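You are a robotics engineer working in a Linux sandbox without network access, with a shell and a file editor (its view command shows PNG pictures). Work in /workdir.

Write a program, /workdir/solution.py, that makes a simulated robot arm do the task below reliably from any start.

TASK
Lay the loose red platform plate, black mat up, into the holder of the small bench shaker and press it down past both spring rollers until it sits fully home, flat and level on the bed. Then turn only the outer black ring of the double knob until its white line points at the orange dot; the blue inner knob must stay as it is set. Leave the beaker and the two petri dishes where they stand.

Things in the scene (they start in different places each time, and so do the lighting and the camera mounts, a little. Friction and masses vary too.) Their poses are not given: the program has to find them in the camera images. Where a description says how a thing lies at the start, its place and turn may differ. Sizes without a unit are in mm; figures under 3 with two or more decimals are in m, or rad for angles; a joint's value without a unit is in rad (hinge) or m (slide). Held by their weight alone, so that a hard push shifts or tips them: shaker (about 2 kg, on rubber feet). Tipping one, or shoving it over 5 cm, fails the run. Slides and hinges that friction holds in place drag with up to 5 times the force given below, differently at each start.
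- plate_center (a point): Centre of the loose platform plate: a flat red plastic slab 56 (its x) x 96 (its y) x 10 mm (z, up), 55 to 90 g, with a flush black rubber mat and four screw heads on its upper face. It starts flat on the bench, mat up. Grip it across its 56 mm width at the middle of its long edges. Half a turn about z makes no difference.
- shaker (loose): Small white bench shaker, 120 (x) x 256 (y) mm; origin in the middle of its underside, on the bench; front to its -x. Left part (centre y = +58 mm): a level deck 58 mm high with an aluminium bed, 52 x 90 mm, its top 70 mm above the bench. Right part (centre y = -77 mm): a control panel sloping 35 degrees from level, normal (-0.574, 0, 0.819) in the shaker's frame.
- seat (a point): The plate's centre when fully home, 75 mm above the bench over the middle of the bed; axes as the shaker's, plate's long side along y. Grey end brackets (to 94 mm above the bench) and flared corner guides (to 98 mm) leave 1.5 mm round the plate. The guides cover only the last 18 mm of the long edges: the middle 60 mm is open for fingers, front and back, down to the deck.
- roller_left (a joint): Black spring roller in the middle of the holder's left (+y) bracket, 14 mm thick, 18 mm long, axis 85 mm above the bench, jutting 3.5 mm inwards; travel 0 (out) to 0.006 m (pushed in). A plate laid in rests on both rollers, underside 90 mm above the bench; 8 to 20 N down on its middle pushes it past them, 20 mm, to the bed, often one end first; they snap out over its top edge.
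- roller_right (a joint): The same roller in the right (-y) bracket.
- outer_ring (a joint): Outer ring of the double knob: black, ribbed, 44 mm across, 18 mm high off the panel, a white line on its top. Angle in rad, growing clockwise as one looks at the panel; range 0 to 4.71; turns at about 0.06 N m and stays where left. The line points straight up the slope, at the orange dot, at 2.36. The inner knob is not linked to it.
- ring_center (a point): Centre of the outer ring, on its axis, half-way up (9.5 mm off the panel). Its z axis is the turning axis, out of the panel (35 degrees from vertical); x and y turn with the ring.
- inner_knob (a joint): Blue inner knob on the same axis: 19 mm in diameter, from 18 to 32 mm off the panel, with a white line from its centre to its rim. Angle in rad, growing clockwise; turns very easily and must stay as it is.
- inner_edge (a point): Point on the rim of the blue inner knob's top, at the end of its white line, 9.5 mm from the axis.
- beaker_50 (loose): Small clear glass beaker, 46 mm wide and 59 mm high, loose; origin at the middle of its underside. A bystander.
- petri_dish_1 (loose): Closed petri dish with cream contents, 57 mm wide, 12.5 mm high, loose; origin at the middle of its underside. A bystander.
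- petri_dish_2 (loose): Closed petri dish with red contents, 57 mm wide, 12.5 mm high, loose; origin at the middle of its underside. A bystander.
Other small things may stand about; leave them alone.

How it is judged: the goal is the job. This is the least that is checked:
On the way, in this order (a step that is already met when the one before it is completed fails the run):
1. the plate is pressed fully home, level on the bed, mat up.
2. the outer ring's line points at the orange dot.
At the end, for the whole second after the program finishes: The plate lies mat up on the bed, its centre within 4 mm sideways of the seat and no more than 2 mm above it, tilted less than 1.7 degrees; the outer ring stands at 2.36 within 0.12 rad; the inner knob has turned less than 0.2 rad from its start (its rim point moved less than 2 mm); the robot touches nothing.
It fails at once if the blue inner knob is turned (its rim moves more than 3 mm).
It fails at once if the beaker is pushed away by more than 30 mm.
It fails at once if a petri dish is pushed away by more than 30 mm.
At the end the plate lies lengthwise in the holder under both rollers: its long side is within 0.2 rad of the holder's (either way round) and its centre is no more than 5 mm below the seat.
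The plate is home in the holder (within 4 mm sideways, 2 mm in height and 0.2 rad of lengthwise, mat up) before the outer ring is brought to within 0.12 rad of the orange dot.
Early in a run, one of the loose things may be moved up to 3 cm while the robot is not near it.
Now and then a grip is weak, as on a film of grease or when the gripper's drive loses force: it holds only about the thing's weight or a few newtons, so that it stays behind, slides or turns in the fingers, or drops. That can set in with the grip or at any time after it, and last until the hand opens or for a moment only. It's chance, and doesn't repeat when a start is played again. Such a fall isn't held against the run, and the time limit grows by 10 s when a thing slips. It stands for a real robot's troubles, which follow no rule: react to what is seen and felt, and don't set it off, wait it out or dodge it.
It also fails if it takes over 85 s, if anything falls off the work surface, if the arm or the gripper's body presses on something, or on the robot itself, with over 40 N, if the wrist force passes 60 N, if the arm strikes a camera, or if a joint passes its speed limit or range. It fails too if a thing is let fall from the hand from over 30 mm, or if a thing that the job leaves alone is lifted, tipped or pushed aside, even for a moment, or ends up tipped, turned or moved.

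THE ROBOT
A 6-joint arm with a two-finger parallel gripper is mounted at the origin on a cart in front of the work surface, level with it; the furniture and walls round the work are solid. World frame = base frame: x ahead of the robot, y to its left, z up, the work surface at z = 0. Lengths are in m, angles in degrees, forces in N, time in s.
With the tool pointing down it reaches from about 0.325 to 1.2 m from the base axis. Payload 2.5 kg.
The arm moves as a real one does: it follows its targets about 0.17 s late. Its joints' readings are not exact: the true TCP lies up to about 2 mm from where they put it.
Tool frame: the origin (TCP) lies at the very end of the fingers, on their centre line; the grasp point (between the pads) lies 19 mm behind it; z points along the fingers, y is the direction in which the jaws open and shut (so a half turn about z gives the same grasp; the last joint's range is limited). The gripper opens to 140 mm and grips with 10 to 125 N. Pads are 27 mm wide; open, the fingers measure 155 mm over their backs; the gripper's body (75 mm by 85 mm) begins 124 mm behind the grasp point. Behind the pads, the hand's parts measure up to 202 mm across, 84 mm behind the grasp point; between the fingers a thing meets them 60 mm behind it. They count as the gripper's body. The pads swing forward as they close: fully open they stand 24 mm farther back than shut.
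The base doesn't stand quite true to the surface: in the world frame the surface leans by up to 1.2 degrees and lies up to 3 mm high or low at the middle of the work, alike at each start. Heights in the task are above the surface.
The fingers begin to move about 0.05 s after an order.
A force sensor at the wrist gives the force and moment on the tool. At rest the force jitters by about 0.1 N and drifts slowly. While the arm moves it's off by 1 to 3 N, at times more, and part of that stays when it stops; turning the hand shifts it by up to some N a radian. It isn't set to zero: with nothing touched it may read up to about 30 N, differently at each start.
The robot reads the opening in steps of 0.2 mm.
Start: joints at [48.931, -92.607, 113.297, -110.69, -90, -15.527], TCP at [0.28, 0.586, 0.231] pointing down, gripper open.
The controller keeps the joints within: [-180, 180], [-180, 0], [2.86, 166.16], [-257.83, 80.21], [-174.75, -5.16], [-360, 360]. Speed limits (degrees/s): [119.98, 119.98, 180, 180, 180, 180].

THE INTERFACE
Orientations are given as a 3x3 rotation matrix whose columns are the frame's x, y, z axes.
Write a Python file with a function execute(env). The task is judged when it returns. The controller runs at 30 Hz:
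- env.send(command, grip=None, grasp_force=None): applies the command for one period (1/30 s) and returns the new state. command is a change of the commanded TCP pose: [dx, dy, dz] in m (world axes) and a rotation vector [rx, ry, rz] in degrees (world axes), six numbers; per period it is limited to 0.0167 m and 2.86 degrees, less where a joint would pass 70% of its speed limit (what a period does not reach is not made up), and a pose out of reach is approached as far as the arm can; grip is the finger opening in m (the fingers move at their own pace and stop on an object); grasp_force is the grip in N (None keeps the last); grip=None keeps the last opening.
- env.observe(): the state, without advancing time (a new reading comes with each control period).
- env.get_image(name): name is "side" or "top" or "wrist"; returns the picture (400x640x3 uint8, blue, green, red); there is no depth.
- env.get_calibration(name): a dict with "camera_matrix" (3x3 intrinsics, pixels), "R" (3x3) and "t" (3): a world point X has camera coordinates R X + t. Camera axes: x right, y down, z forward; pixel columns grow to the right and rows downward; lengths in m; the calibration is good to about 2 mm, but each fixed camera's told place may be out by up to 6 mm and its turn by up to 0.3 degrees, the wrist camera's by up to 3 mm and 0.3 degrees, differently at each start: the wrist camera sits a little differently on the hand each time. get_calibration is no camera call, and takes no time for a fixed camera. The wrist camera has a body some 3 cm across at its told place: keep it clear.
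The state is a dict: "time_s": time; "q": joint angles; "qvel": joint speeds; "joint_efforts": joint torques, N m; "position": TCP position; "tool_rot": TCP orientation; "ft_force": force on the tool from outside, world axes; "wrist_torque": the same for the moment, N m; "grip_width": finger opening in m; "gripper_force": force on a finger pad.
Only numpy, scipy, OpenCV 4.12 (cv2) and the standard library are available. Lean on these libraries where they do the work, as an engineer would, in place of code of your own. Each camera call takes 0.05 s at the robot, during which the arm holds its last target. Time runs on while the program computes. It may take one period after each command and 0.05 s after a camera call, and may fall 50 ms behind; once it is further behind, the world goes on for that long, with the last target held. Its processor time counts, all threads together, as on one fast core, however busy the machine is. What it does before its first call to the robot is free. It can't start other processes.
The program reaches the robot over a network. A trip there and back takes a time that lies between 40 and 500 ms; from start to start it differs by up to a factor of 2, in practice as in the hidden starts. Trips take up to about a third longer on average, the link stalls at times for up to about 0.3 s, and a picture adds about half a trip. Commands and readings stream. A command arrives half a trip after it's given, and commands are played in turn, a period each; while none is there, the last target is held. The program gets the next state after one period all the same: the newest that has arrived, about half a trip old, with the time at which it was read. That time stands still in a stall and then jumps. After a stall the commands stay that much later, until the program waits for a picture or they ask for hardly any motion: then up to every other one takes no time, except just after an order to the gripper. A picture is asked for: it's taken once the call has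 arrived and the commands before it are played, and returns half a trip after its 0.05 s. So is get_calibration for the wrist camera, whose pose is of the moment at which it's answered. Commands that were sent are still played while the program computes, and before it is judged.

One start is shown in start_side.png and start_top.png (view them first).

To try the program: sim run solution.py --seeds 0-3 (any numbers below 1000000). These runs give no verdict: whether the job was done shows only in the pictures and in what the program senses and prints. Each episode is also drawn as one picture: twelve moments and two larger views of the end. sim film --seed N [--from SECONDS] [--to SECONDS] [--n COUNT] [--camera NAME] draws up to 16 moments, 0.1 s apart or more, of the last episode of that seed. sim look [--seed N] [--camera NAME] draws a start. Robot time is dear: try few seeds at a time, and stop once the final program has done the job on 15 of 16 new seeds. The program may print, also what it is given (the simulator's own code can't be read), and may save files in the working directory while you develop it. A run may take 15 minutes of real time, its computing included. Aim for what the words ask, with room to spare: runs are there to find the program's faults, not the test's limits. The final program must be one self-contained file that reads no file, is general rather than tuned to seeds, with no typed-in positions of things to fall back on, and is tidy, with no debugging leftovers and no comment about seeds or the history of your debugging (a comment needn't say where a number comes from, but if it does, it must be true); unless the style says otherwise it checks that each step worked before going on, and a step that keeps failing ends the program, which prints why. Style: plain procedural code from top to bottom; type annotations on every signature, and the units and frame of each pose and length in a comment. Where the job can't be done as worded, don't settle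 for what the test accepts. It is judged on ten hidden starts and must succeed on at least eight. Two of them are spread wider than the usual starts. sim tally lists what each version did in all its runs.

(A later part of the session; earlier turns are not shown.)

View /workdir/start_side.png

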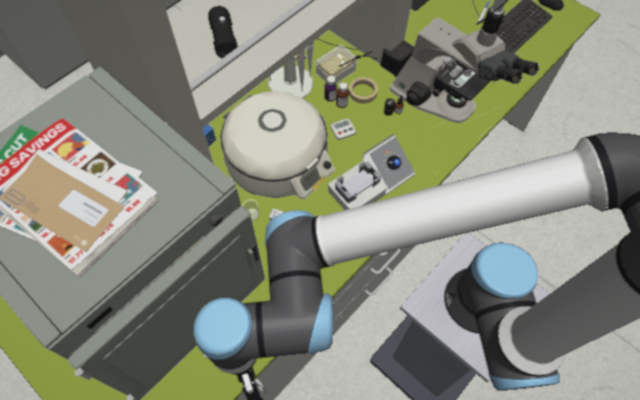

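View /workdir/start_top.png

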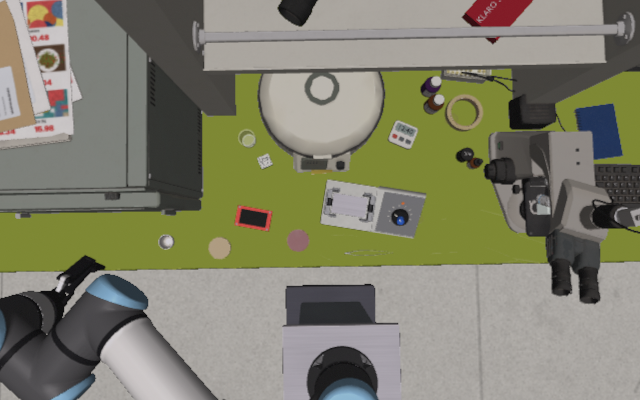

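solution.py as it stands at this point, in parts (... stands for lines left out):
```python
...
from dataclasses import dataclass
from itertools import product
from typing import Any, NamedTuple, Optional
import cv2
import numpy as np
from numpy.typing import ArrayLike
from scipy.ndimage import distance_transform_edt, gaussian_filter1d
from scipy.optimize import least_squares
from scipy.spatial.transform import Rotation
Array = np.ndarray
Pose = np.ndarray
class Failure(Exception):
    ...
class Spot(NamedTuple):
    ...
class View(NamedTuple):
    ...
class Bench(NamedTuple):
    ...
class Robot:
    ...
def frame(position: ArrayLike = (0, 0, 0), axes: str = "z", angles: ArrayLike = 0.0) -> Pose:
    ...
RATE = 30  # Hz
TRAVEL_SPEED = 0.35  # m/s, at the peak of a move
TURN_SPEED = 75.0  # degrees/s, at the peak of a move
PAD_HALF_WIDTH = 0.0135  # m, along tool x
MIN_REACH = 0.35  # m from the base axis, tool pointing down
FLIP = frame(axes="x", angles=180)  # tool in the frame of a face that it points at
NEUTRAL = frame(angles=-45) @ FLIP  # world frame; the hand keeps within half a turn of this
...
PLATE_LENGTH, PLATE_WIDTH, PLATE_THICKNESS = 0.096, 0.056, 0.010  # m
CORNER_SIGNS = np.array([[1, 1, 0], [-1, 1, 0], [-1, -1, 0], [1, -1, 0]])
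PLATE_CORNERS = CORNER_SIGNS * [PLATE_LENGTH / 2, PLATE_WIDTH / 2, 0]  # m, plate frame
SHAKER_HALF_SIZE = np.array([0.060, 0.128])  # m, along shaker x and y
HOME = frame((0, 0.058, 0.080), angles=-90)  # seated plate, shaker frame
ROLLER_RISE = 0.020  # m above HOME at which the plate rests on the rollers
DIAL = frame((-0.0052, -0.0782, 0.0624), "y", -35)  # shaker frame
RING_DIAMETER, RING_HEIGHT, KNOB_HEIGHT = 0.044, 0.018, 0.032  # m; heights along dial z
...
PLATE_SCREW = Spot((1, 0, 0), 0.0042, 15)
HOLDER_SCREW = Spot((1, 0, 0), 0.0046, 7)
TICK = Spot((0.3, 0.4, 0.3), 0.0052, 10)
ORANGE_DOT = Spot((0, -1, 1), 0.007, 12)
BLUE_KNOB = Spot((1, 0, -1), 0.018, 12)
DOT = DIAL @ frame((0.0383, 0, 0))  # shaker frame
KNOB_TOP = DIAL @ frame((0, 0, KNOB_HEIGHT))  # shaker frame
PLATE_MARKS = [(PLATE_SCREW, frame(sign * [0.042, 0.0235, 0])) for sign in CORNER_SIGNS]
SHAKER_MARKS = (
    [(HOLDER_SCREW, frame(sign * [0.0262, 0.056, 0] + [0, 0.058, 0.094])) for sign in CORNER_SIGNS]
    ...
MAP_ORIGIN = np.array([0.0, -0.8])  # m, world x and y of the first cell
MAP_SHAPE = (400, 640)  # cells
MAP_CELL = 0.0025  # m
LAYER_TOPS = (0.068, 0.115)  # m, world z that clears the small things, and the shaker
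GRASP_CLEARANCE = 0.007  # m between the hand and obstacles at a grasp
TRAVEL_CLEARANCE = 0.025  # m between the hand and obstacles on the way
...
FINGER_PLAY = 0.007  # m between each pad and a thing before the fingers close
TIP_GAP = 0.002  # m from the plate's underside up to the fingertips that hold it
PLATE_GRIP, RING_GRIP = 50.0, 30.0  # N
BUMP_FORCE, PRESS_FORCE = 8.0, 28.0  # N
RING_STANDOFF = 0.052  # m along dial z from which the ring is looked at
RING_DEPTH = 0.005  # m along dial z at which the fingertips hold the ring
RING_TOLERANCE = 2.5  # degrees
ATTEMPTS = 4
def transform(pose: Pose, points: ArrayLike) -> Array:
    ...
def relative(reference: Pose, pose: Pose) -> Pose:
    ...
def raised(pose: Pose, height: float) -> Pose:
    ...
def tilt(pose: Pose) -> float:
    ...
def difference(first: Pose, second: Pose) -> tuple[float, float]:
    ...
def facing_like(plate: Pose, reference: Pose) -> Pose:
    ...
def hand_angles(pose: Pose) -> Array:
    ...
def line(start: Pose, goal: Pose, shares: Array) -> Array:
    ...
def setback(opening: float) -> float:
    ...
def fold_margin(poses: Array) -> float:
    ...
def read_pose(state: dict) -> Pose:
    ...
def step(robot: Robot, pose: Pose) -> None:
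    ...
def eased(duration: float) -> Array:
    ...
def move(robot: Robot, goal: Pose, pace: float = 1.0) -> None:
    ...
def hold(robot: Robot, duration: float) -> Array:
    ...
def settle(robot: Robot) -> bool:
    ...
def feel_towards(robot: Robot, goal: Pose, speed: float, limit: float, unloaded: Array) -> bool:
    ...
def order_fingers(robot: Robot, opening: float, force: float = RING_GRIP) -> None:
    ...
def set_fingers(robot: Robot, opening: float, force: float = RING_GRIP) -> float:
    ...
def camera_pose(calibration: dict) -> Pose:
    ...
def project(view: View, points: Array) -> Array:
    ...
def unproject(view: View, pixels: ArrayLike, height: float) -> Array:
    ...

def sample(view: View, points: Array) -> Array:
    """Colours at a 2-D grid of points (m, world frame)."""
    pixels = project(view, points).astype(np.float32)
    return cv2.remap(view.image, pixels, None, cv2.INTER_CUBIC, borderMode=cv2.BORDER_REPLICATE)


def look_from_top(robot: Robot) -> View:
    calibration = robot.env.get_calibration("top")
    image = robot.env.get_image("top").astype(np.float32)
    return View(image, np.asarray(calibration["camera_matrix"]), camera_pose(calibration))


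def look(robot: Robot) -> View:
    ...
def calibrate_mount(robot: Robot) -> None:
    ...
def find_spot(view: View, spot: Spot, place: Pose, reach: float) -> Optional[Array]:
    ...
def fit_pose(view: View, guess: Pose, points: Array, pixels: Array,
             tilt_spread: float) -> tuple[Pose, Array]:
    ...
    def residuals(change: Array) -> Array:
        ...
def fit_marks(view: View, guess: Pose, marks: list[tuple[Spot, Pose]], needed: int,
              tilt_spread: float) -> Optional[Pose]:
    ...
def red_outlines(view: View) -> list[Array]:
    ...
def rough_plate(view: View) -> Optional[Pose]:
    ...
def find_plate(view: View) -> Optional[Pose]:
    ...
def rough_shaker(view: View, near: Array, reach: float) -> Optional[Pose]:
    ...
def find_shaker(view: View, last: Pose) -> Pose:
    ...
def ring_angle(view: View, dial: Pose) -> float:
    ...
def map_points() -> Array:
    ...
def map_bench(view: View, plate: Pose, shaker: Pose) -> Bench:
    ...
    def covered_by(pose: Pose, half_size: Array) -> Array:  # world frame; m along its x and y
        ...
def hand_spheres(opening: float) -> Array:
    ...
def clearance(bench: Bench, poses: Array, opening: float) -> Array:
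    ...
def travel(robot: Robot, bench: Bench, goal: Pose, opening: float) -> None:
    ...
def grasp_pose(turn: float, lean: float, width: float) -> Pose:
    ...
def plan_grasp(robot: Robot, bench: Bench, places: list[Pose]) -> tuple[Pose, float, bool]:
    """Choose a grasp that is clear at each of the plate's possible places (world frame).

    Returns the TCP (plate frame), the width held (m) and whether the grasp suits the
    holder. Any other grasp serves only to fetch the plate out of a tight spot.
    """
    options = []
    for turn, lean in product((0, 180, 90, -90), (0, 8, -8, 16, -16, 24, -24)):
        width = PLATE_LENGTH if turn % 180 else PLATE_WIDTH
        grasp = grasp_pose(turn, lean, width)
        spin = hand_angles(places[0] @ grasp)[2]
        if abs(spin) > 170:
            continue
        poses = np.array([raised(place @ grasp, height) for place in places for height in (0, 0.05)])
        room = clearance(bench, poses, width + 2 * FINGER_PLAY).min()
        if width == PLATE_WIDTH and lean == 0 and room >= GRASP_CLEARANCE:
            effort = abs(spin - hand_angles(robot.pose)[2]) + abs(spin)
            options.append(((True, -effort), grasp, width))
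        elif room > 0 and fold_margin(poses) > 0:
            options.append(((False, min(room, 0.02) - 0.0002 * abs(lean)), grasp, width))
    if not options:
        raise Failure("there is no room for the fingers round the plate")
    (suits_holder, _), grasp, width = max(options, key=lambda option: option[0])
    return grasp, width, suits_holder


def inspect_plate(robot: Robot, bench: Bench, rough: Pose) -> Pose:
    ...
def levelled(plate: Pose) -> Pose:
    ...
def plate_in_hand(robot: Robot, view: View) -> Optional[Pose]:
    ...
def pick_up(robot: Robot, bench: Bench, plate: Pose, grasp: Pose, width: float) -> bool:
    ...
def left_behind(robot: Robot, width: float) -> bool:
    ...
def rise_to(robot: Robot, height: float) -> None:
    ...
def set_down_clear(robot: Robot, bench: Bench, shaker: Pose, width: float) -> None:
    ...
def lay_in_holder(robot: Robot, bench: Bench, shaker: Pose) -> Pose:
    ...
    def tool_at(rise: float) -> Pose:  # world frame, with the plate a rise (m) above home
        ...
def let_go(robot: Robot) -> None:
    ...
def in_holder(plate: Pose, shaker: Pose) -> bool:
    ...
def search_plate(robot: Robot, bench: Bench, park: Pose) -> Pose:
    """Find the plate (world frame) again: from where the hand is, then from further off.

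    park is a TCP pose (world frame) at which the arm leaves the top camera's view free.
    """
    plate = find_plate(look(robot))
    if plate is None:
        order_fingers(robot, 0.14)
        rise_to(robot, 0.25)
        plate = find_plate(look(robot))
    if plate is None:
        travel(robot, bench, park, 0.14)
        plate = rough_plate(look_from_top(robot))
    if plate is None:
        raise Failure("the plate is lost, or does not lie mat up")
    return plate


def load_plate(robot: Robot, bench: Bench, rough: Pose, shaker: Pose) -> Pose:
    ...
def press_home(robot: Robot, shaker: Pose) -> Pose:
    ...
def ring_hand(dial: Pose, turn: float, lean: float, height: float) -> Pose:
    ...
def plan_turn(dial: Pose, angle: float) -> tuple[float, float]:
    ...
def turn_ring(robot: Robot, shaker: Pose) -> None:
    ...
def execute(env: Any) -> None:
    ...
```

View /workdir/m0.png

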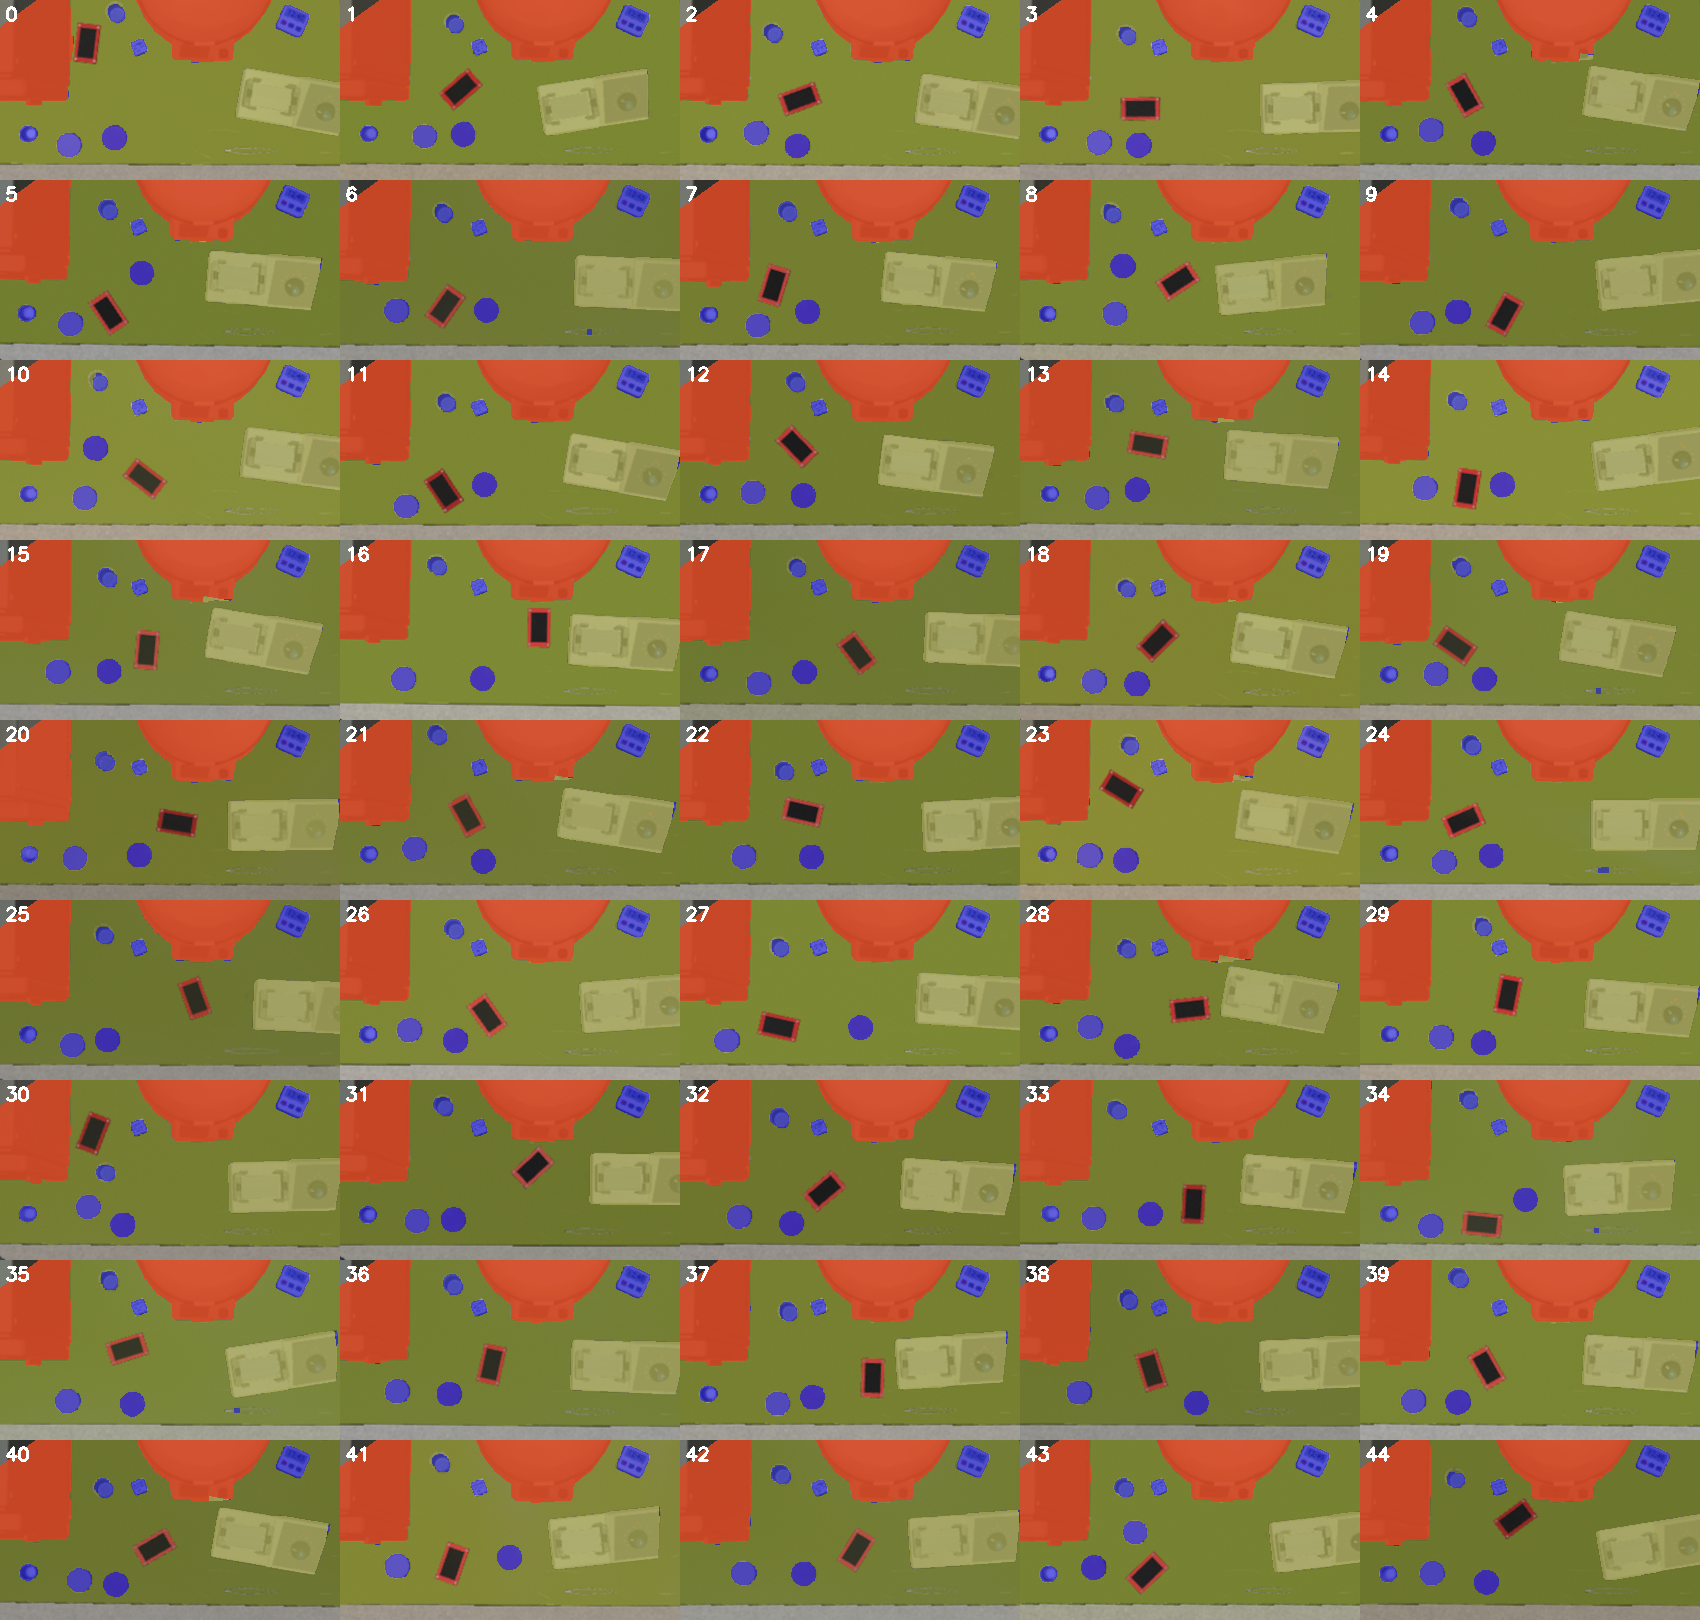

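```bash
cd /workdir; sed -i 's/if abs(spin) > 170:/if abs(spin) > 177:/' solution.py; cat > tail.py <<'E'

_execute = execute
class _Rec:
    def __init__(s, env): s.env=env; s.log=[]; s.shots=[]; s.last=None
    def observe(s): return s.env.observe()
    def send(s,c,**k):
        st=s.env.send(c,**k); import sys
        f=sys._getframe(1); names=[]
        while f and len(names)<4: names.append(f.f_code.co_name); f=f.f_back
        s.log.append((np.array(c),k,st,names)); return st
    def get_calibration(s,n): return s.env.get_calibration(n)
    def get_image(s,n): return s.env.get_image(n)
def execute(env: Any) -> None:
    import pickle, traceback
    np.set_printoptions(precision=2,suppress=True,linewidth=170)
    r=_Rec(env); g=globals(); l0,t0=g['look'],g['look_from_top']
    def l(robot):
        v=l0(robot); r.shots.append(('wrist',v.image.astype('u1'),v.lens,v.camera,robot.pose,robot.state)); return v
    def t(robot):
        v=t0(robot); r.shots.append(('top',v.image.astype('u1'),v.lens,v.camera,robot.pose,robot.state)); return v
    g['look'],g['look_from_top']=l,t
    try: _execute(r)
    except Exception: traceback.print_exc(); print(traceback.format_exc())
    finally:
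        g['look'],g['look_from_top']=l0,t0
        key='%d'%(abs(r.shots[1][3][0,3])*1e7) if len(r.shots)>1 else 'x'
        print('rec',key); pickle.dump((r.shots,r.log),open(f'/workdir/d/r{key}.pkl','wb'))
E
cat > run.sh <<'E'
cat solution.py tail.py > dev.py; sim run dev.py --seeds $1
E
sh run.sh 1
```

```text
seed 1: ran (37.66 s, 0.17 s of it while the program computed)
  peaks (forces smoothed over 0.04 s; joint_speed as a share of its limit): {'wrist_N': 39.98, 'joint_speed': 0.45}
  printed:
      plate 4.9083 [519.31 236.89   9.18] [491.23 253.23  10.  ] 0.056 True
      servo 0.02269267163509512 0.509784919804607 [  0.21   0.23 -10.48] 0.8848788873169214
      servo 0.002471371619051687 1.3941186754019927 [  0.19   0.25 -10.43] 0.9157430062356586
      servo 0.0021548931950507223 0.7149405943383624 [  0.21   0.24 -10.48] 0.8966068742465491
      servo 0.0018020543376471587 0.5399829257088017 [  0.21   0.24 -10.47] 0.8995077943525709
      press 19.2833 [ 0.22 -0.72 20.98] [21.38 20.58] 0.5002950740948813
      press 25.7083 [1.12 0.79 1.58] [1.35 1.81] 0.3222183177088487
      ring 29.6167 [ 473.22 -155.48   60.19] 49.400450683969495 24.64861203633218 0 [ -73.33 -124.42  156.16 -125.88  -55.3  -105.81]
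      after 36.05 [-0.04  0.65 -0.85] 0.2884323942843451
    Done: the plate is home and the ring points at the dot.
    rec 4606295
seed 1 drawn, picture: /workdir/pics/film_3_1.png
1 run
```

View /workdir/pics/film_3_1.png

```bash
cd /workdir; cat > show.py <<'E'
import pickle,sys,cv2,numpy as np
np.set_printoptions(precision=1,suppress=True,linewidth=190)
sh,log=pickle.load(open(f'd/r{sys.argv[1]}.pkl','rb'))
ims=[]
for s in sh:
    im=s[1].copy();cv2.putText(im,'%.1f'%s[5]['time_s'],(5,20),0,.6,(0,255,255),2);ims.append(im[:,80:560])
while len(ims)%4: ims.append(ims[0]*0)
cv2.imwrite('m0.png',np.vstack([np.hstack(ims[i:i+4]) for i in range(0,len(ims),4)]))
if len(sys.argv)>2:
    p=sh[0][4][:3,3].copy();a=[float(x) for x in sys.argv[2:]];f0=None
    for i,(c,k,st,n) in enumerate(log):
        p+=c[:3]
        if any(a[j]<st['time_s']<a[j+1] for j in range(0,len(a),2)):
            if f0 is None:f0=st['ft_force']
            if i%2==0 or k: print('%.2f'%st['time_s'],'%.1f'%(p[2]*1e3),(st['position']-p)*1e3,st['ft_force']-f0,'%.1f %.0f'%(st['grip_width']*1e3,st['gripper_force']),n[1],k or '')
        else: f0=None
E
python3 show.py 4606295 7 10 16.5 18.5 21 24.5 30.5 35.3
```

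View /workdir/m0.png

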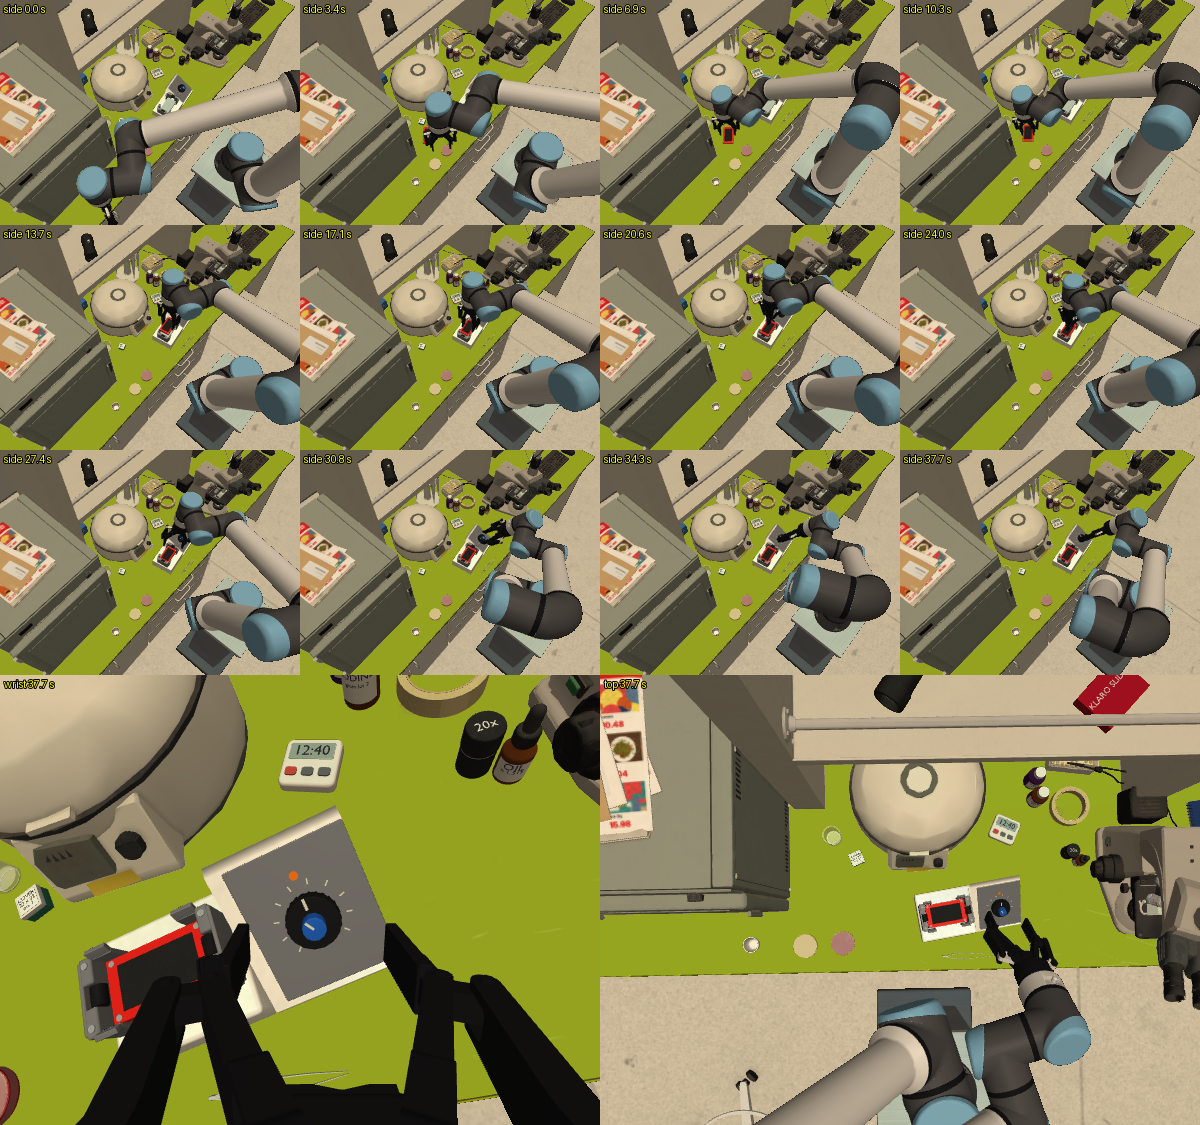

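```text
7.07 27.8 [0.1 0.  0.8] [-0.1  0.   0. ] 70.1 0 move 
7.12 23.1 [0.2 0.5 5.5] [-0.1  0.   0.2] 70.1 0 move 
7.20 17.4 [ 0.4  0.9 11.2] [-0.2 -0.1  0.1] 70.1 0 move 
7.27 14.6 [ 0.6  1.2 13.7] [-0.1 -0.2  0.6] 70.1 0 move 
7.33 13.3 [ 0.7  1.  13.3] [-0.4 -0.2  1.1] 70.1 0 feel_towards 
7.40 12.0 [ 0.5  0.7 11.3] [-0.3 -0.5  0.3] 70.1 0 feel_towards 
7.46 10.8 [0.3 0.5 9.2] [ 0.  -0.2  0.3] 70.1 0 feel_towards 
7.53 9.5 [0.  0.2 7.1] [-0.4 -0.3 -0.4] 70.1 0 feel_towards 
7.59 8.2 [-0.   0.1  6.6] [-0.4 -0.2 -0.2] 70.1 0 feel_towards 
7.67 6.9 [-0.  0.  6.] [-0.3 -0.8 -0.1] 70.1 0 feel_towards 
7.72 5.6 [-0. -0.  6.] [-0.1 -0.2  0.2] 70.1 0 feel_towards 
7.80 4.4 [-0.  -0.   5.7] [-0.5 -0.2  0.6] 70.1 0 feel_towards 
7.86 3.1 [ 0.  -0.   5.9] [-0.4  0.  -0.1] 70.1 0 feel_towards 
7.93 1.8 [ 0.  -0.   5.7] [-0.2 -0.3  0.3] 70.1 0 feel_towards 
8.00 0.5 [ 0.  -0.   5.7] [-0.3  0.1  0.4] 70.1 0 feel_towards 
8.07 -0.8 [-0.  -0.   5.7] [-0.6  0.5  0. ] 70.1 0 feel_towards 
8.13 -1.4 [0.  0.  5.1] [-0.1  0.   0.1] 70.1 0 feel_towards 
8.20 -1.4 [0.  0.  3.8] [-0.1  0.4 -0.2] 70.1 0 feel_towards 
8.27 -1.4 [ 0.  -0.   2.5] [-0.4 -0.   0. ] 70.1 0 feel_towards 
8.33 -1.4 [-0.  -0.   1.3] [-0.4 -0.2 -0.1] 70.1 0 feel_towards 
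8.40 -1.4 [-0.  -0.   0.6] [-0.1 -0.2  0.1] 70.1 0 feel_towards 
8.47 -1.4 [-0.1 -0.   0.3] [-0.2 -0.1 -0.1] 70.1 0 feel_towards 
8.48 -1.4 [-0.  -0.   0.2] [-0.2 -0.  -0.2] 70.1 0 set_fingers {'grip': 0.0, 'grasp_force': 50.0}
8.53 -1.4 [-0.1 -0.   0.1] [-0.3 -0.1  0.1] 70.1 0 set_fingers 
8.59 -1.4 [-0.  -0.   0.1] [-0.3 -0.   0. ] 70.1 0 set_fingers 
8.67 -1.4 [-0. -0.  0.] [-0.4  0.   0. ] 67.6 0 set_fingers 
8.73 -1.4 [0.2 0.  0.2] [-11.7  -1.2  26.7] 53.4 48 set_fingers 
8.80 -1.4 [0.5 0.1 0.5] [-1.2  0.6  8.2] 53.1 51 set_fingers 
8.86 -1.4 [0.5 0.1 0.4] [-1.2  0.6  8.3] 53.1 51 set_fingers 
8.93 -0.8 [ 0.5  0.1 -0.1] [-1.2  0.6  8.4] 53.1 51 move 
9.00 3.2 [ 0.5  0.1 -4.1] [-1.2  0.5  8.5] 53.1 51 move 
9.07 9.4 [  0.6   0.1 -10.3] [-1.3  0.7  8.4] 53.1 51 move 
9.13 16.1 [  0.5   0.1 -16.9] [0.4 0.1 0.3] 53.1 50 move 
9.19 21.4 [ -0.1   0.  -21.6] [-0.1 -0.1 -1.3] 53.1 50 move 
9.26 23.6 [ -0.3  -0.  -21.1] [-0.   0.1 -1.3] 53.1 50 move 
9.32 23.6 [ -0.3  -0.  -16.4] [-0.5 -0.1 -1. ] 53.1 50 settle 
9.40 23.6 [ -0.1  -0.  -10.2] [-0.5  0.2 -1. ] 53.1 50 settle 
9.47 23.6 [ 0.1  0.  -5.5] [-0.5  0.3 -0.2] 53.1 50 settle 
9.53 23.6 [ 0.2  0.  -2.6] [-0.5  0.1 -0.3] 53.1 50 settle 
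9.60 23.6 [ 0.2  0.  -1.2] [-0.3  0.2 -0.3] 53.1 50 settle 
9.67 23.6 [ 0.1  0.  -0.5] [-0.1 -0.1 -0.6] 53.1 50 settle 
9.73 23.6 [ 0.   0.  -0.2] [-0.1 -0.  -0.6] 53.1 50 settle 
16.55 95.8 [ 0.3 -0.1  5.2] [ 0.1  0.1 -0. ] 53.1 50 feel_towards 
16.62 95.1 [0.  0.  3.8] [0.3 0.2 0.4] 53.1 50 feel_towards 
16.69 94.5 [-0.  -0.   3.3] [0.5 0.  0.6] 53.1 50 feel_towards 
16.76 93.8 [-0.1 -0.   3.1] [0.2 0.1 0.5] 53.1 50 feel_towards 
16.82 93.1 [-0.1 -0.   3. ] [0.3 0.2 0.2] 53.1 50 feel_towards 
16.88 92.5 [-0.1 -0.1  3.1] [0.2 0.2 0.4] 53.1 50 feel_towards 
16.95 91.8 [-0. -0.  3.] [ 0.2 -0.   0.8] 53.1 50 feel_towards 
17.02 91.1 [-0. -0.  3.] [0.4 0.1 0.5] 53.1 50 feel_towards 
17.09 90.5 [-0.  -0.   2.9] [0.3 0.1 0.4] 53.1 50 feel_towards 
17.16 89.8 [-0.1 -0.1  2.9] [0.4 0.4 0.6] 53.1 50 feel_towards 
17.23 89.1 [-0.  -0.1  2.9] [0.3 0.3 0.1] 53.1 50 feel_towards 
17.29 88.5 [-0.  -0.   2.9] [ 0.4 -0.   0.4] 53.1 50 feel_towards 
17.35 87.8 [-0.  -0.1  3. ] [ 0.3 -0.   0.1] 53.1 50 feel_towards 
17.43 87.1 [-0.1 -0.   2.9] [ 0.2 -0.   0.2] 53.1 50 feel_towards 
17.49 86.8 [-0.1 -0.   2.6] [0.5 0.  0.5] 53.1 50 feel_towards 
17.56 86.8 [-0.  -0.   1.9] [0.4 0.2 0.3] 53.1 50 feel_towards 
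17.62 86.8 [-0.  -0.   1.3] [ 0.1 -0.5  2.3] 53.1 50 feel_towards 
17.68 86.8 [ 0.1 -0.1  0.9] [-0.9 -0.2  6. ] 53.1 51 feel_towards 
17.75 87.0 [ 0.2 -0.1  0.4] [-1.6  0.2  8.5] 53.1 51 move 
17.82 87.5 [ 0.2 -0.1 -0.2] [-2.   0.9  9.7] 53.1 51 move 
17.89 87.7 [ 0.3 -0.1 -0.4] [-2.5  1.  10.6] 53.1 51 move 
17.93 87.7 [ 0.2 -0.1 -0.4] [-2.5  0.9 10.3] 53.1 51 set_fingers {'grip': 0.07, 'grasp_force': 30.0}
17.96 87.7 [ 0.2 -0.1 -0.4] [-2.2  1.   9.4] 53.1 51 set_fingers 
18.02 87.7 [ 0.2 -0.1 -0.3] [-1.2  0.6  6.5] 53.1 51 set_fingers 
18.09 87.7 [ 0.1 -0.  -0.1] [0.4 0.  0.8] 55.4 12 set_fingers 
18.16 87.7 [ 0.   0.  -0.1] [0.3 0.1 1.3] 69.2 0 set_fingers 
18.23 90.8 [ 0.  -0.  -3.2] [0.3 0.1 1.3] 70.1 0 move 
18.29 97.7 [  0.  -0. -10.] [0.4 0.1 1.2] 70.1 0 move 
18.36 104.6 [  0.   -0.  -16.9] [0.4 0.1 1. ] 70.1 0 move 
18.42 107.7 [ -0.1   0.1 -19.5] [ 0.4 -0.1  0.5] 70.1 0 move 
18.49 112.1 [ -0.2   0.1 -20.8] [-0.2  0.4  0.8] 70.1 0 move 
21.04 103.8 [-0.1  0.   1. ] [-0.2 -0.4  0.1] 0.0 0 settle 
21.09 103.8 [-0.1  0.   0.5] [-0.1 -0.5  0. ] 0.0 0 settle 
21.18 103.8 [-0.   0.   0.2] [-0.1 -0.3 -0.1] 0.0 0 hold 
21.23 103.8 [-0.  -0.   0.1] [-0.2 -0.4 -0. ] 0.0 0 hold 
21.31 103.0 [ 0.  -0.   0.9] [-0.1 -0.5  0.2] 0.0 0 feel_towards 
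21.37 102.2 [-0.  -0.   1.6] [ 0.  -0.4  0.1] 0.0 0 feel_towards 
21.43 101.4 [-0.   0.   2.4] [-0.1 -0.4  0.2] 0.0 0 feel_towards 
21.51 100.6 [ 0.1 -0.   3. ] [-0.2 -0.4  0. ] 0.0 0 feel_towards 
21.57 99.8 [ 0.  -0.   3.3] [-0.3 -0.5  0.3] 0.0 0 feel_towards 
21.64 99.0 [ 0.  -0.   3.5] [ 0.1 -0.3  0.3] 0.0 0 feel_towards 
21.70 98.2 [0.  0.  3.6] [-0.1 -0.4  0.4] 0.0 0 feel_towards 
21.77 97.4 [ 0.  -0.   3.6] [ 0.1 -0.4  0.2] 0.0 0 feel_towards 
21.84 96.6 [ 0.  -0.   3.6] [-0.1 -0.3  0.4] 0.0 0 feel_towards 
21.91 95.8 [ 0.  -0.   3.6] [-0.8 -0.4  2.1] 0.0 1 feel_towards 
21.97 95.0 [ 0.2 -0.1  3.9] [-2.4  0.2  8.4] 0.0 4 feel_towards 
22.04 94.2 [ 0.5 -0.3  4.1] [-2.5 -0.4 12.4] 0.0 6 feel_towards 
22.10 93.4 [ 0.7 -0.3  4.4] [-1.5  0.1 12.1] 0.0 6 feel_towards 
22.18 92.6 [ 0.7 -0.4  4.3] [-0.2  0.2  9.5] 0.0 5 feel_towards 
22.23 91.8 [ 0.7 -0.3  4.3] [ 0.5 -0.1  7.8] 0.0 4 feel_towards 
22.31 91.0 [ 0.6 -0.3  4.1] [ 0.9 -0.3  5. ] 0.0 2 feel_towards 
22.37 90.2 [ 0.5 -0.2  4.1] [ 0.3 -0.3  4.2] 0.0 2 feel_towards 
22.44 89.4 [ 0.4 -0.2  3.9] [ 0.6 -0.5  4. ] 0.0 2 feel_towards 
22.51 88.6 [ 0.3 -0.2  3.9] [ 0.  -0.8  4. ] 0.0 2 feel_towards 
22.57 87.8 [ 0.3 -0.2  4. ] [ 0.2 -0.4  3.7] 0.0 2 feel_towards 
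22.64 87.0 [ 0.3 -0.2  3.8] [-0.3 -0.9  3.9] 0.0 2 feel_towards 
22.71 86.2 [ 0.3 -0.2  3.8] [-0.2 -0.7  3.8] 0.0 2 feel_towards 
22.77 85.4 [ 0.3 -0.2  3.9] [ 0.2 -0.5  4. ] 0.0 2 feel_towards 
22.83 84.6 [ 0.3 -0.2  4. ] [-0.  -0.4  3.9] 0.0 2 feel_towards 
22.91 83.8 [ 0.3 -0.2  3.8] [ 0.1 -0.4  3.8] 0.0 2 feel_towards 
22.97 83.0 [ 0.3 -0.2  3.9] [ 0.1 -0.3  3.8] 0.0 2 feel_towards 
23.03 82.2 [ 0.3 -0.1  3.9] [-0.1 -0.4  3.6] 0.0 2 feel_towards 
23.11 81.4 [ 0.3 -0.2  3.8] [-0.2 -0.2  2.8] 0.0 1 feel_towards 
23.18 80.6 [ 0.2 -0.1  3.8] [ 0.6 -0.6  1.5] 0.0 1 feel_towards 
23.24 79.8 [ 0.  -0.   3.6] [-0.1 -0.4  0.2] 0.0 0 feel_towards 
23.31 79.4 [-0.   0.   3.2] [-0.1 -0.4  0.3] 0.0 0 feel_towards 
23.38 79.4 [0.  0.  2.4] [-0.3 -0.5  0.3] 0.0 0 feel_towards 
23.43 79.4 [0.  0.  1.6] [-0.1 -0.1  0.2] 0.0 0 feel_towards 
23.51 79.4 [-0.   0.   0.8] [ 0.  -0.4 -0.1] 0.0 0 feel_towards 
23.57 79.4 [ 0.1 -0.1  0.5] [-2.7  1.3  8.1] 0.0 4 feel_towards 
23.64 79.4 [ 0.2 -0.1  0.5] [-3.4  1.7  9.6] 0.0 5 feel_towards 
23.71 79.3 [ 0.3 -0.1  0.7] [-3.4  1.8 10.4] 0.0 5 feel_towards 
23.77 79.1 [ 0.3 -0.1  0.8] [-3.5  1.9 10.8] 0.0 5 feel_towards 
23.84 78.9 [ 0.3 -0.1  1.1] [-3.8  1.9 11.2] 0.0 5 feel_towards 
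23.91 78.7 [ 0.4 -0.2  1.2] [-4.3  2.3 12.9] 0.0 6 feel_towards 
23.98 78.5 [ 0.5 -0.2  1.4] [-4.9  2.9 15.7] 0.0 8 feel_towards 
24.03 78.3 [ 0.6 -0.2  1.5] [-5.7  3.4 18.4] 0.0 9 feel_towards 
24.10 78.1 [ 0.7 -0.2  1.7] [-7.1  3.9 21.9] 0.0 11 feel_towards 
24.16 77.9 [ 0.8 -0.2  1.9] [-8.   4.6 25. ] 0.0 12 feel_towards 
24.24 77.9 [ 0.9 -0.3  1.7] [-9.4  5.4 29.6] 0.0 15 move 
24.31 78.7 [ 0.6 -0.2  0.9] [-10.3   6.1  33.1] 0.0 16 move 
24.37 79.6 [ 0.4 -0.1  0. ] [-11.4   6.8  36.2] 0.0 18 move 
24.44 79.7 [ 0.4 -0.1 -0.1] [-12.    7.2  37.6] 0.0 19 hold 
30.51 80.5 [-2.8 -0.4  3.1] [0. 0. 0.] 57.9 0 settle 
30.58 80.5 [-1.3 -0.   1.3] [-0.   0.1  0.6] 57.9 0 settle 
30.65 80.5 [-0.6  0.   0.5] [-0.5  0.3  0.7] 57.9 0 settle 
30.71 80.5 [-0.3  0.1  0.2] [-0.7  0.2  0.7] 57.9 0 settle 
30.78 80.5 [-0.1  0.   0.1] [-0.7  0.2  0.7] 57.9 0 hold 
30.85 80.5 [-0.  -0.   0.1] [-0.6  0.1  0.6] 57.9 0 hold 
30.91 79.2 [-0.9 -0.1  1.3] [-0.4  0.1  0.6] 57.9 0 feel_towards 
30.98 77.8 [-1.8 -0.3  2.7] [-0.5  0.2  0.5] 57.9 0 feel_towards 
31.05 76.5 [-2.7 -0.5  4. ] [-0.7  0.2  0.6] 57.9 0 feel_towards 
31.12 75.2 [-3.3 -0.6  5. ] [-0.5  0.2  0.5] 57.9 0 feel_towards 
31.18 73.9 [-3.6 -0.7  5.5] [-0.6  0.3  0.7] 57.9 0 feel_towards 
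31.25 72.5 [-3.8 -0.7  5.7] [-0.5  0.3  0.8] 57.9 0 feel_towards 
31.31 71.2 [-4.  -0.8  6. ] [-0.5  0.2  0.5] 57.9 0 feel_towards 
31.38 69.9 [-4.1 -0.8  6. ] [-0.6  0.1  1.1] 57.9 0 feel_towards 
31.45 68.5 [-4.  -0.8  5.9] [-1.  -0.   0.9] 57.9 0 feel_towards 
31.52 67.2 [-4.  -0.8  5.9] [-0.6  0.3  0.7] 57.9 0 feel_towards 
31.57 65.9 [-4.1 -0.8  6.1] [-0.4  0.1  0.4] 57.9 0 feel_towards 
31.65 64.5 [-4.  -0.7  5.9] [-0.6 -0.   0.5] 57.9 0 feel_towards 
31.72 63.2 [-4.  -0.8  5.9] [-0.9 -0.   0.7] 57.9 0 feel_towards 
31.77 63.2 [-3.3 -0.6  4.9] [-0.5 -0.2  0.6] 57.9 0 feel_towards 
31.85 63.2 [-2.2 -0.4  3.3] [-0.8  0.1  0.9] 57.9 0 feel_towards 
31.92 63.2 [-1.3 -0.3  1.9] [-0.3  0.1  0.4] 57.9 0 feel_towards 
31.98 63.2 [-0.8 -0.2  1.1] [-0.5  0.3  0.3] 57.9 0 feel_towards 
32.03 63.2 [-0.4 -0.   0.5] [-0.6  0.1  0.4] 57.9 0 feel_towards 
32.12 63.2 [-0.2  0.   0.2] [-0.5  0.1  0.3] 57.9 0 set_fingers {'grip': 0.033999999999999996, 'grasp_force': 30.0}
32.17 63.2 [-0.1 -0.   0.1] [-0.5  0.1  0.7] 57.9 0 set_fingers 
32.25 63.2 [-0.  -0.   0.1] [-0.7  0.1  0.6] 57.9 0 set_fingers 
32.31 63.2 [-0.  0.  0.] [-0.5  0.1  0.6] 50.2 0 set_fingers 
32.38 63.2 [0.  0.2 0. ] [-9.   5.8  9.9] 42.1 29 set_fingers 
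32.44 63.2 [0.  0.2 0. ] [-9.   5.5 10. ] 42.1 29 set_fingers 
32.51 63.2 [ 0.   0.2 -0. ] [-8.9  5.6 10.2] 42.1 29 set_fingers 
32.58 63.2 [0.  0.1 0. ] [-9.   5.6 10.1] 42.1 29 turn_ring 
32.65 63.2 [ 0.   0.2 -0. ] [-8.9  5.5 10.1] 42.1 29 turn_ring 
32.72 63.2 [ 0.   0.2 -0. ] [-9.   5.6 10.1] 42.1 29 turn_ring 
32.78 63.2 [0.  0.2 0. ] [-9.1  5.6 10.1] 42.1 29 turn_ring 
32.84 63.2 [0.  0.1 0. ] [-9.2  5.7 10.1] 42.1 29 turn_ring 
32.92 63.2 [0.  0.2 0. ] [-9.1  5.7 10.5] 42.1 29 turn_ring 
32.97 63.2 [0.  0.2 0. ] [-9.7  5.8 10.5] 42.1 29 turn_ring 
33.04 63.2 [ 0.   0.2 -0. ] [-10.1   6.3  10.4] 42.1 29 turn_ring 
33.12 63.2 [0.  0.2 0. ] [-10.7   6.1  10.5] 42.1 29 turn_ring 
33.17 63.2 [0.  0.2 0. ] [-10.6   6.6  10.9] 42.1 29 turn_ring 
33.25 63.2 [ 0.   0.2 -0. ] [-10.5   6.2  12.1] 42.1 29 turn_ring 
33.32 63.2 [ 0.   0.2 -0. ] [-11.3   6.6  12. ] 42.1 29 turn_ring 
33.38 63.2 [-0.   0.3 -0.1] [-12.3   7.3  11.5] 42.1 29 turn_ring 
33.45 63.2 [ 0.   0.3 -0. ] [-11.8   8.1  13. ] 42.1 29 turn_ring 
33.52 63.2 [-0.   0.3 -0.1] [-13.4   8.2  13.1] 42.1 29 turn_ring 
33.58 63.2 [ 0.   0.4 -0.1] [-14.    9.2  13.6] 42.1 29 turn_ring 
33.64 63.2 [-0.   0.3 -0.1] [-13.4   9.4  14.7] 42.1 29 turn_ring 
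33.72 63.2 [-0.   0.4 -0.1] [-14.2  10.   14.7] 42.1 29 turn_ring 
33.78 63.2 [ 0.   0.4 -0.1] [-14.4  10.1  14.5] 42.1 29 turn_ring 
33.85 63.2 [ 0.   0.4 -0.1] [-14.3  10.7  15.6] 42.1 29 turn_ring 
33.91 63.2 [-0.   0.5 -0.1] [-15.8  10.6  15.7] 42.1 30 turn_ring 
33.98 63.2 [ 0.   0.5 -0.1] [-15.5  10.9  15.8] 42.1 30 turn_ring 
34.05 63.2 [ 0.   0.5 -0.1] [-16.2  11.6  16.5] 42.1 30 turn_ring 
34.12 63.2 [ 0.   0.5 -0.1] [-16.5  12.3  16.5] 42.1 30 turn_ring 
34.18 63.2 [ 0.   0.5 -0.1] [-16.7  12.4  16.7] 42.1 30 turn_ring 
34.25 63.2 [ 0.   0.6 -0.1] [-16.8  12.7  17.9] 42.1 30 turn_ring 
34.32 63.2 [ 0.   0.6 -0.1] [-16.8  12.8  17.8] 42.1 30 turn_ring 
34.38 63.2 [ 0.1  0.6 -0.1] [-16.9  12.9  17.9] 42.1 30 hold 
34.44 63.2 [ 0.1  0.6 -0.1] [-16.7  13.7  18. ] 42.1 30 hold 
34.52 63.2 [ 0.1  0.6 -0.1] [-16.5  13.8  18.4] 42.1 30 hold 
34.58 63.2 [ 0.1  0.6 -0.1] [-16.9  13.7  18.5] 42.1 30 hold 
34.64 63.2 [ 0.1  0.6 -0.1] [-16.8  13.8  18.5] 42.1 30 hold 
34.70 63.2 [ 0.   0.6 -0.1] [-16.9  13.8  18.4] 42.1 30 hold 
34.74 63.2 [ 0.1  0.6 -0.1] [-16.9  13.9  18.2] 42.1 30 set_fingers {'grip': 0.057999999999999996, 'grasp_force': 30.0}
34.78 63.2 [ 0.1  0.7 -0.1] [-17.   13.8  18.2] 42.1 30 set_fingers 
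34.84 63.2 [ 0.   0.7 -0.1] [-16.9  13.7  18.3] 42.1 30 set_fingers 
34.92 63.2 [ 0.   0.7 -0.1] [-3.4  4.4 -0.4] 44.4 1 set_fingers 
34.98 63.2 [-0.   0.2 -0.1] [-1.6  0.2  0.3] 57.2 0 set_fingers 
35.01 63.2 [ 0.   0.1 -0. ] [-1.7  0.2  0.2] 57.9 0 turn_ring {'grip': 0.09, 'grasp_force': 30.0}
35.04 63.6 [ 0.3  0.1 -0.4] [-1.5  0.4  0. ] 57.9 0 move 
35.12 66.4 [ 2.2  0.4 -3.2] [-1.5  0.3  0.1] 57.9 0 move 
35.17 71.3 [ 5.5  1.  -8.1] [-1.6  0.5  0.1] 57.9 0 move 
35.24 77.5 [  9.6   1.7 -14.2] [-1.7  0.5 -0.1] 74.2 0 move
```

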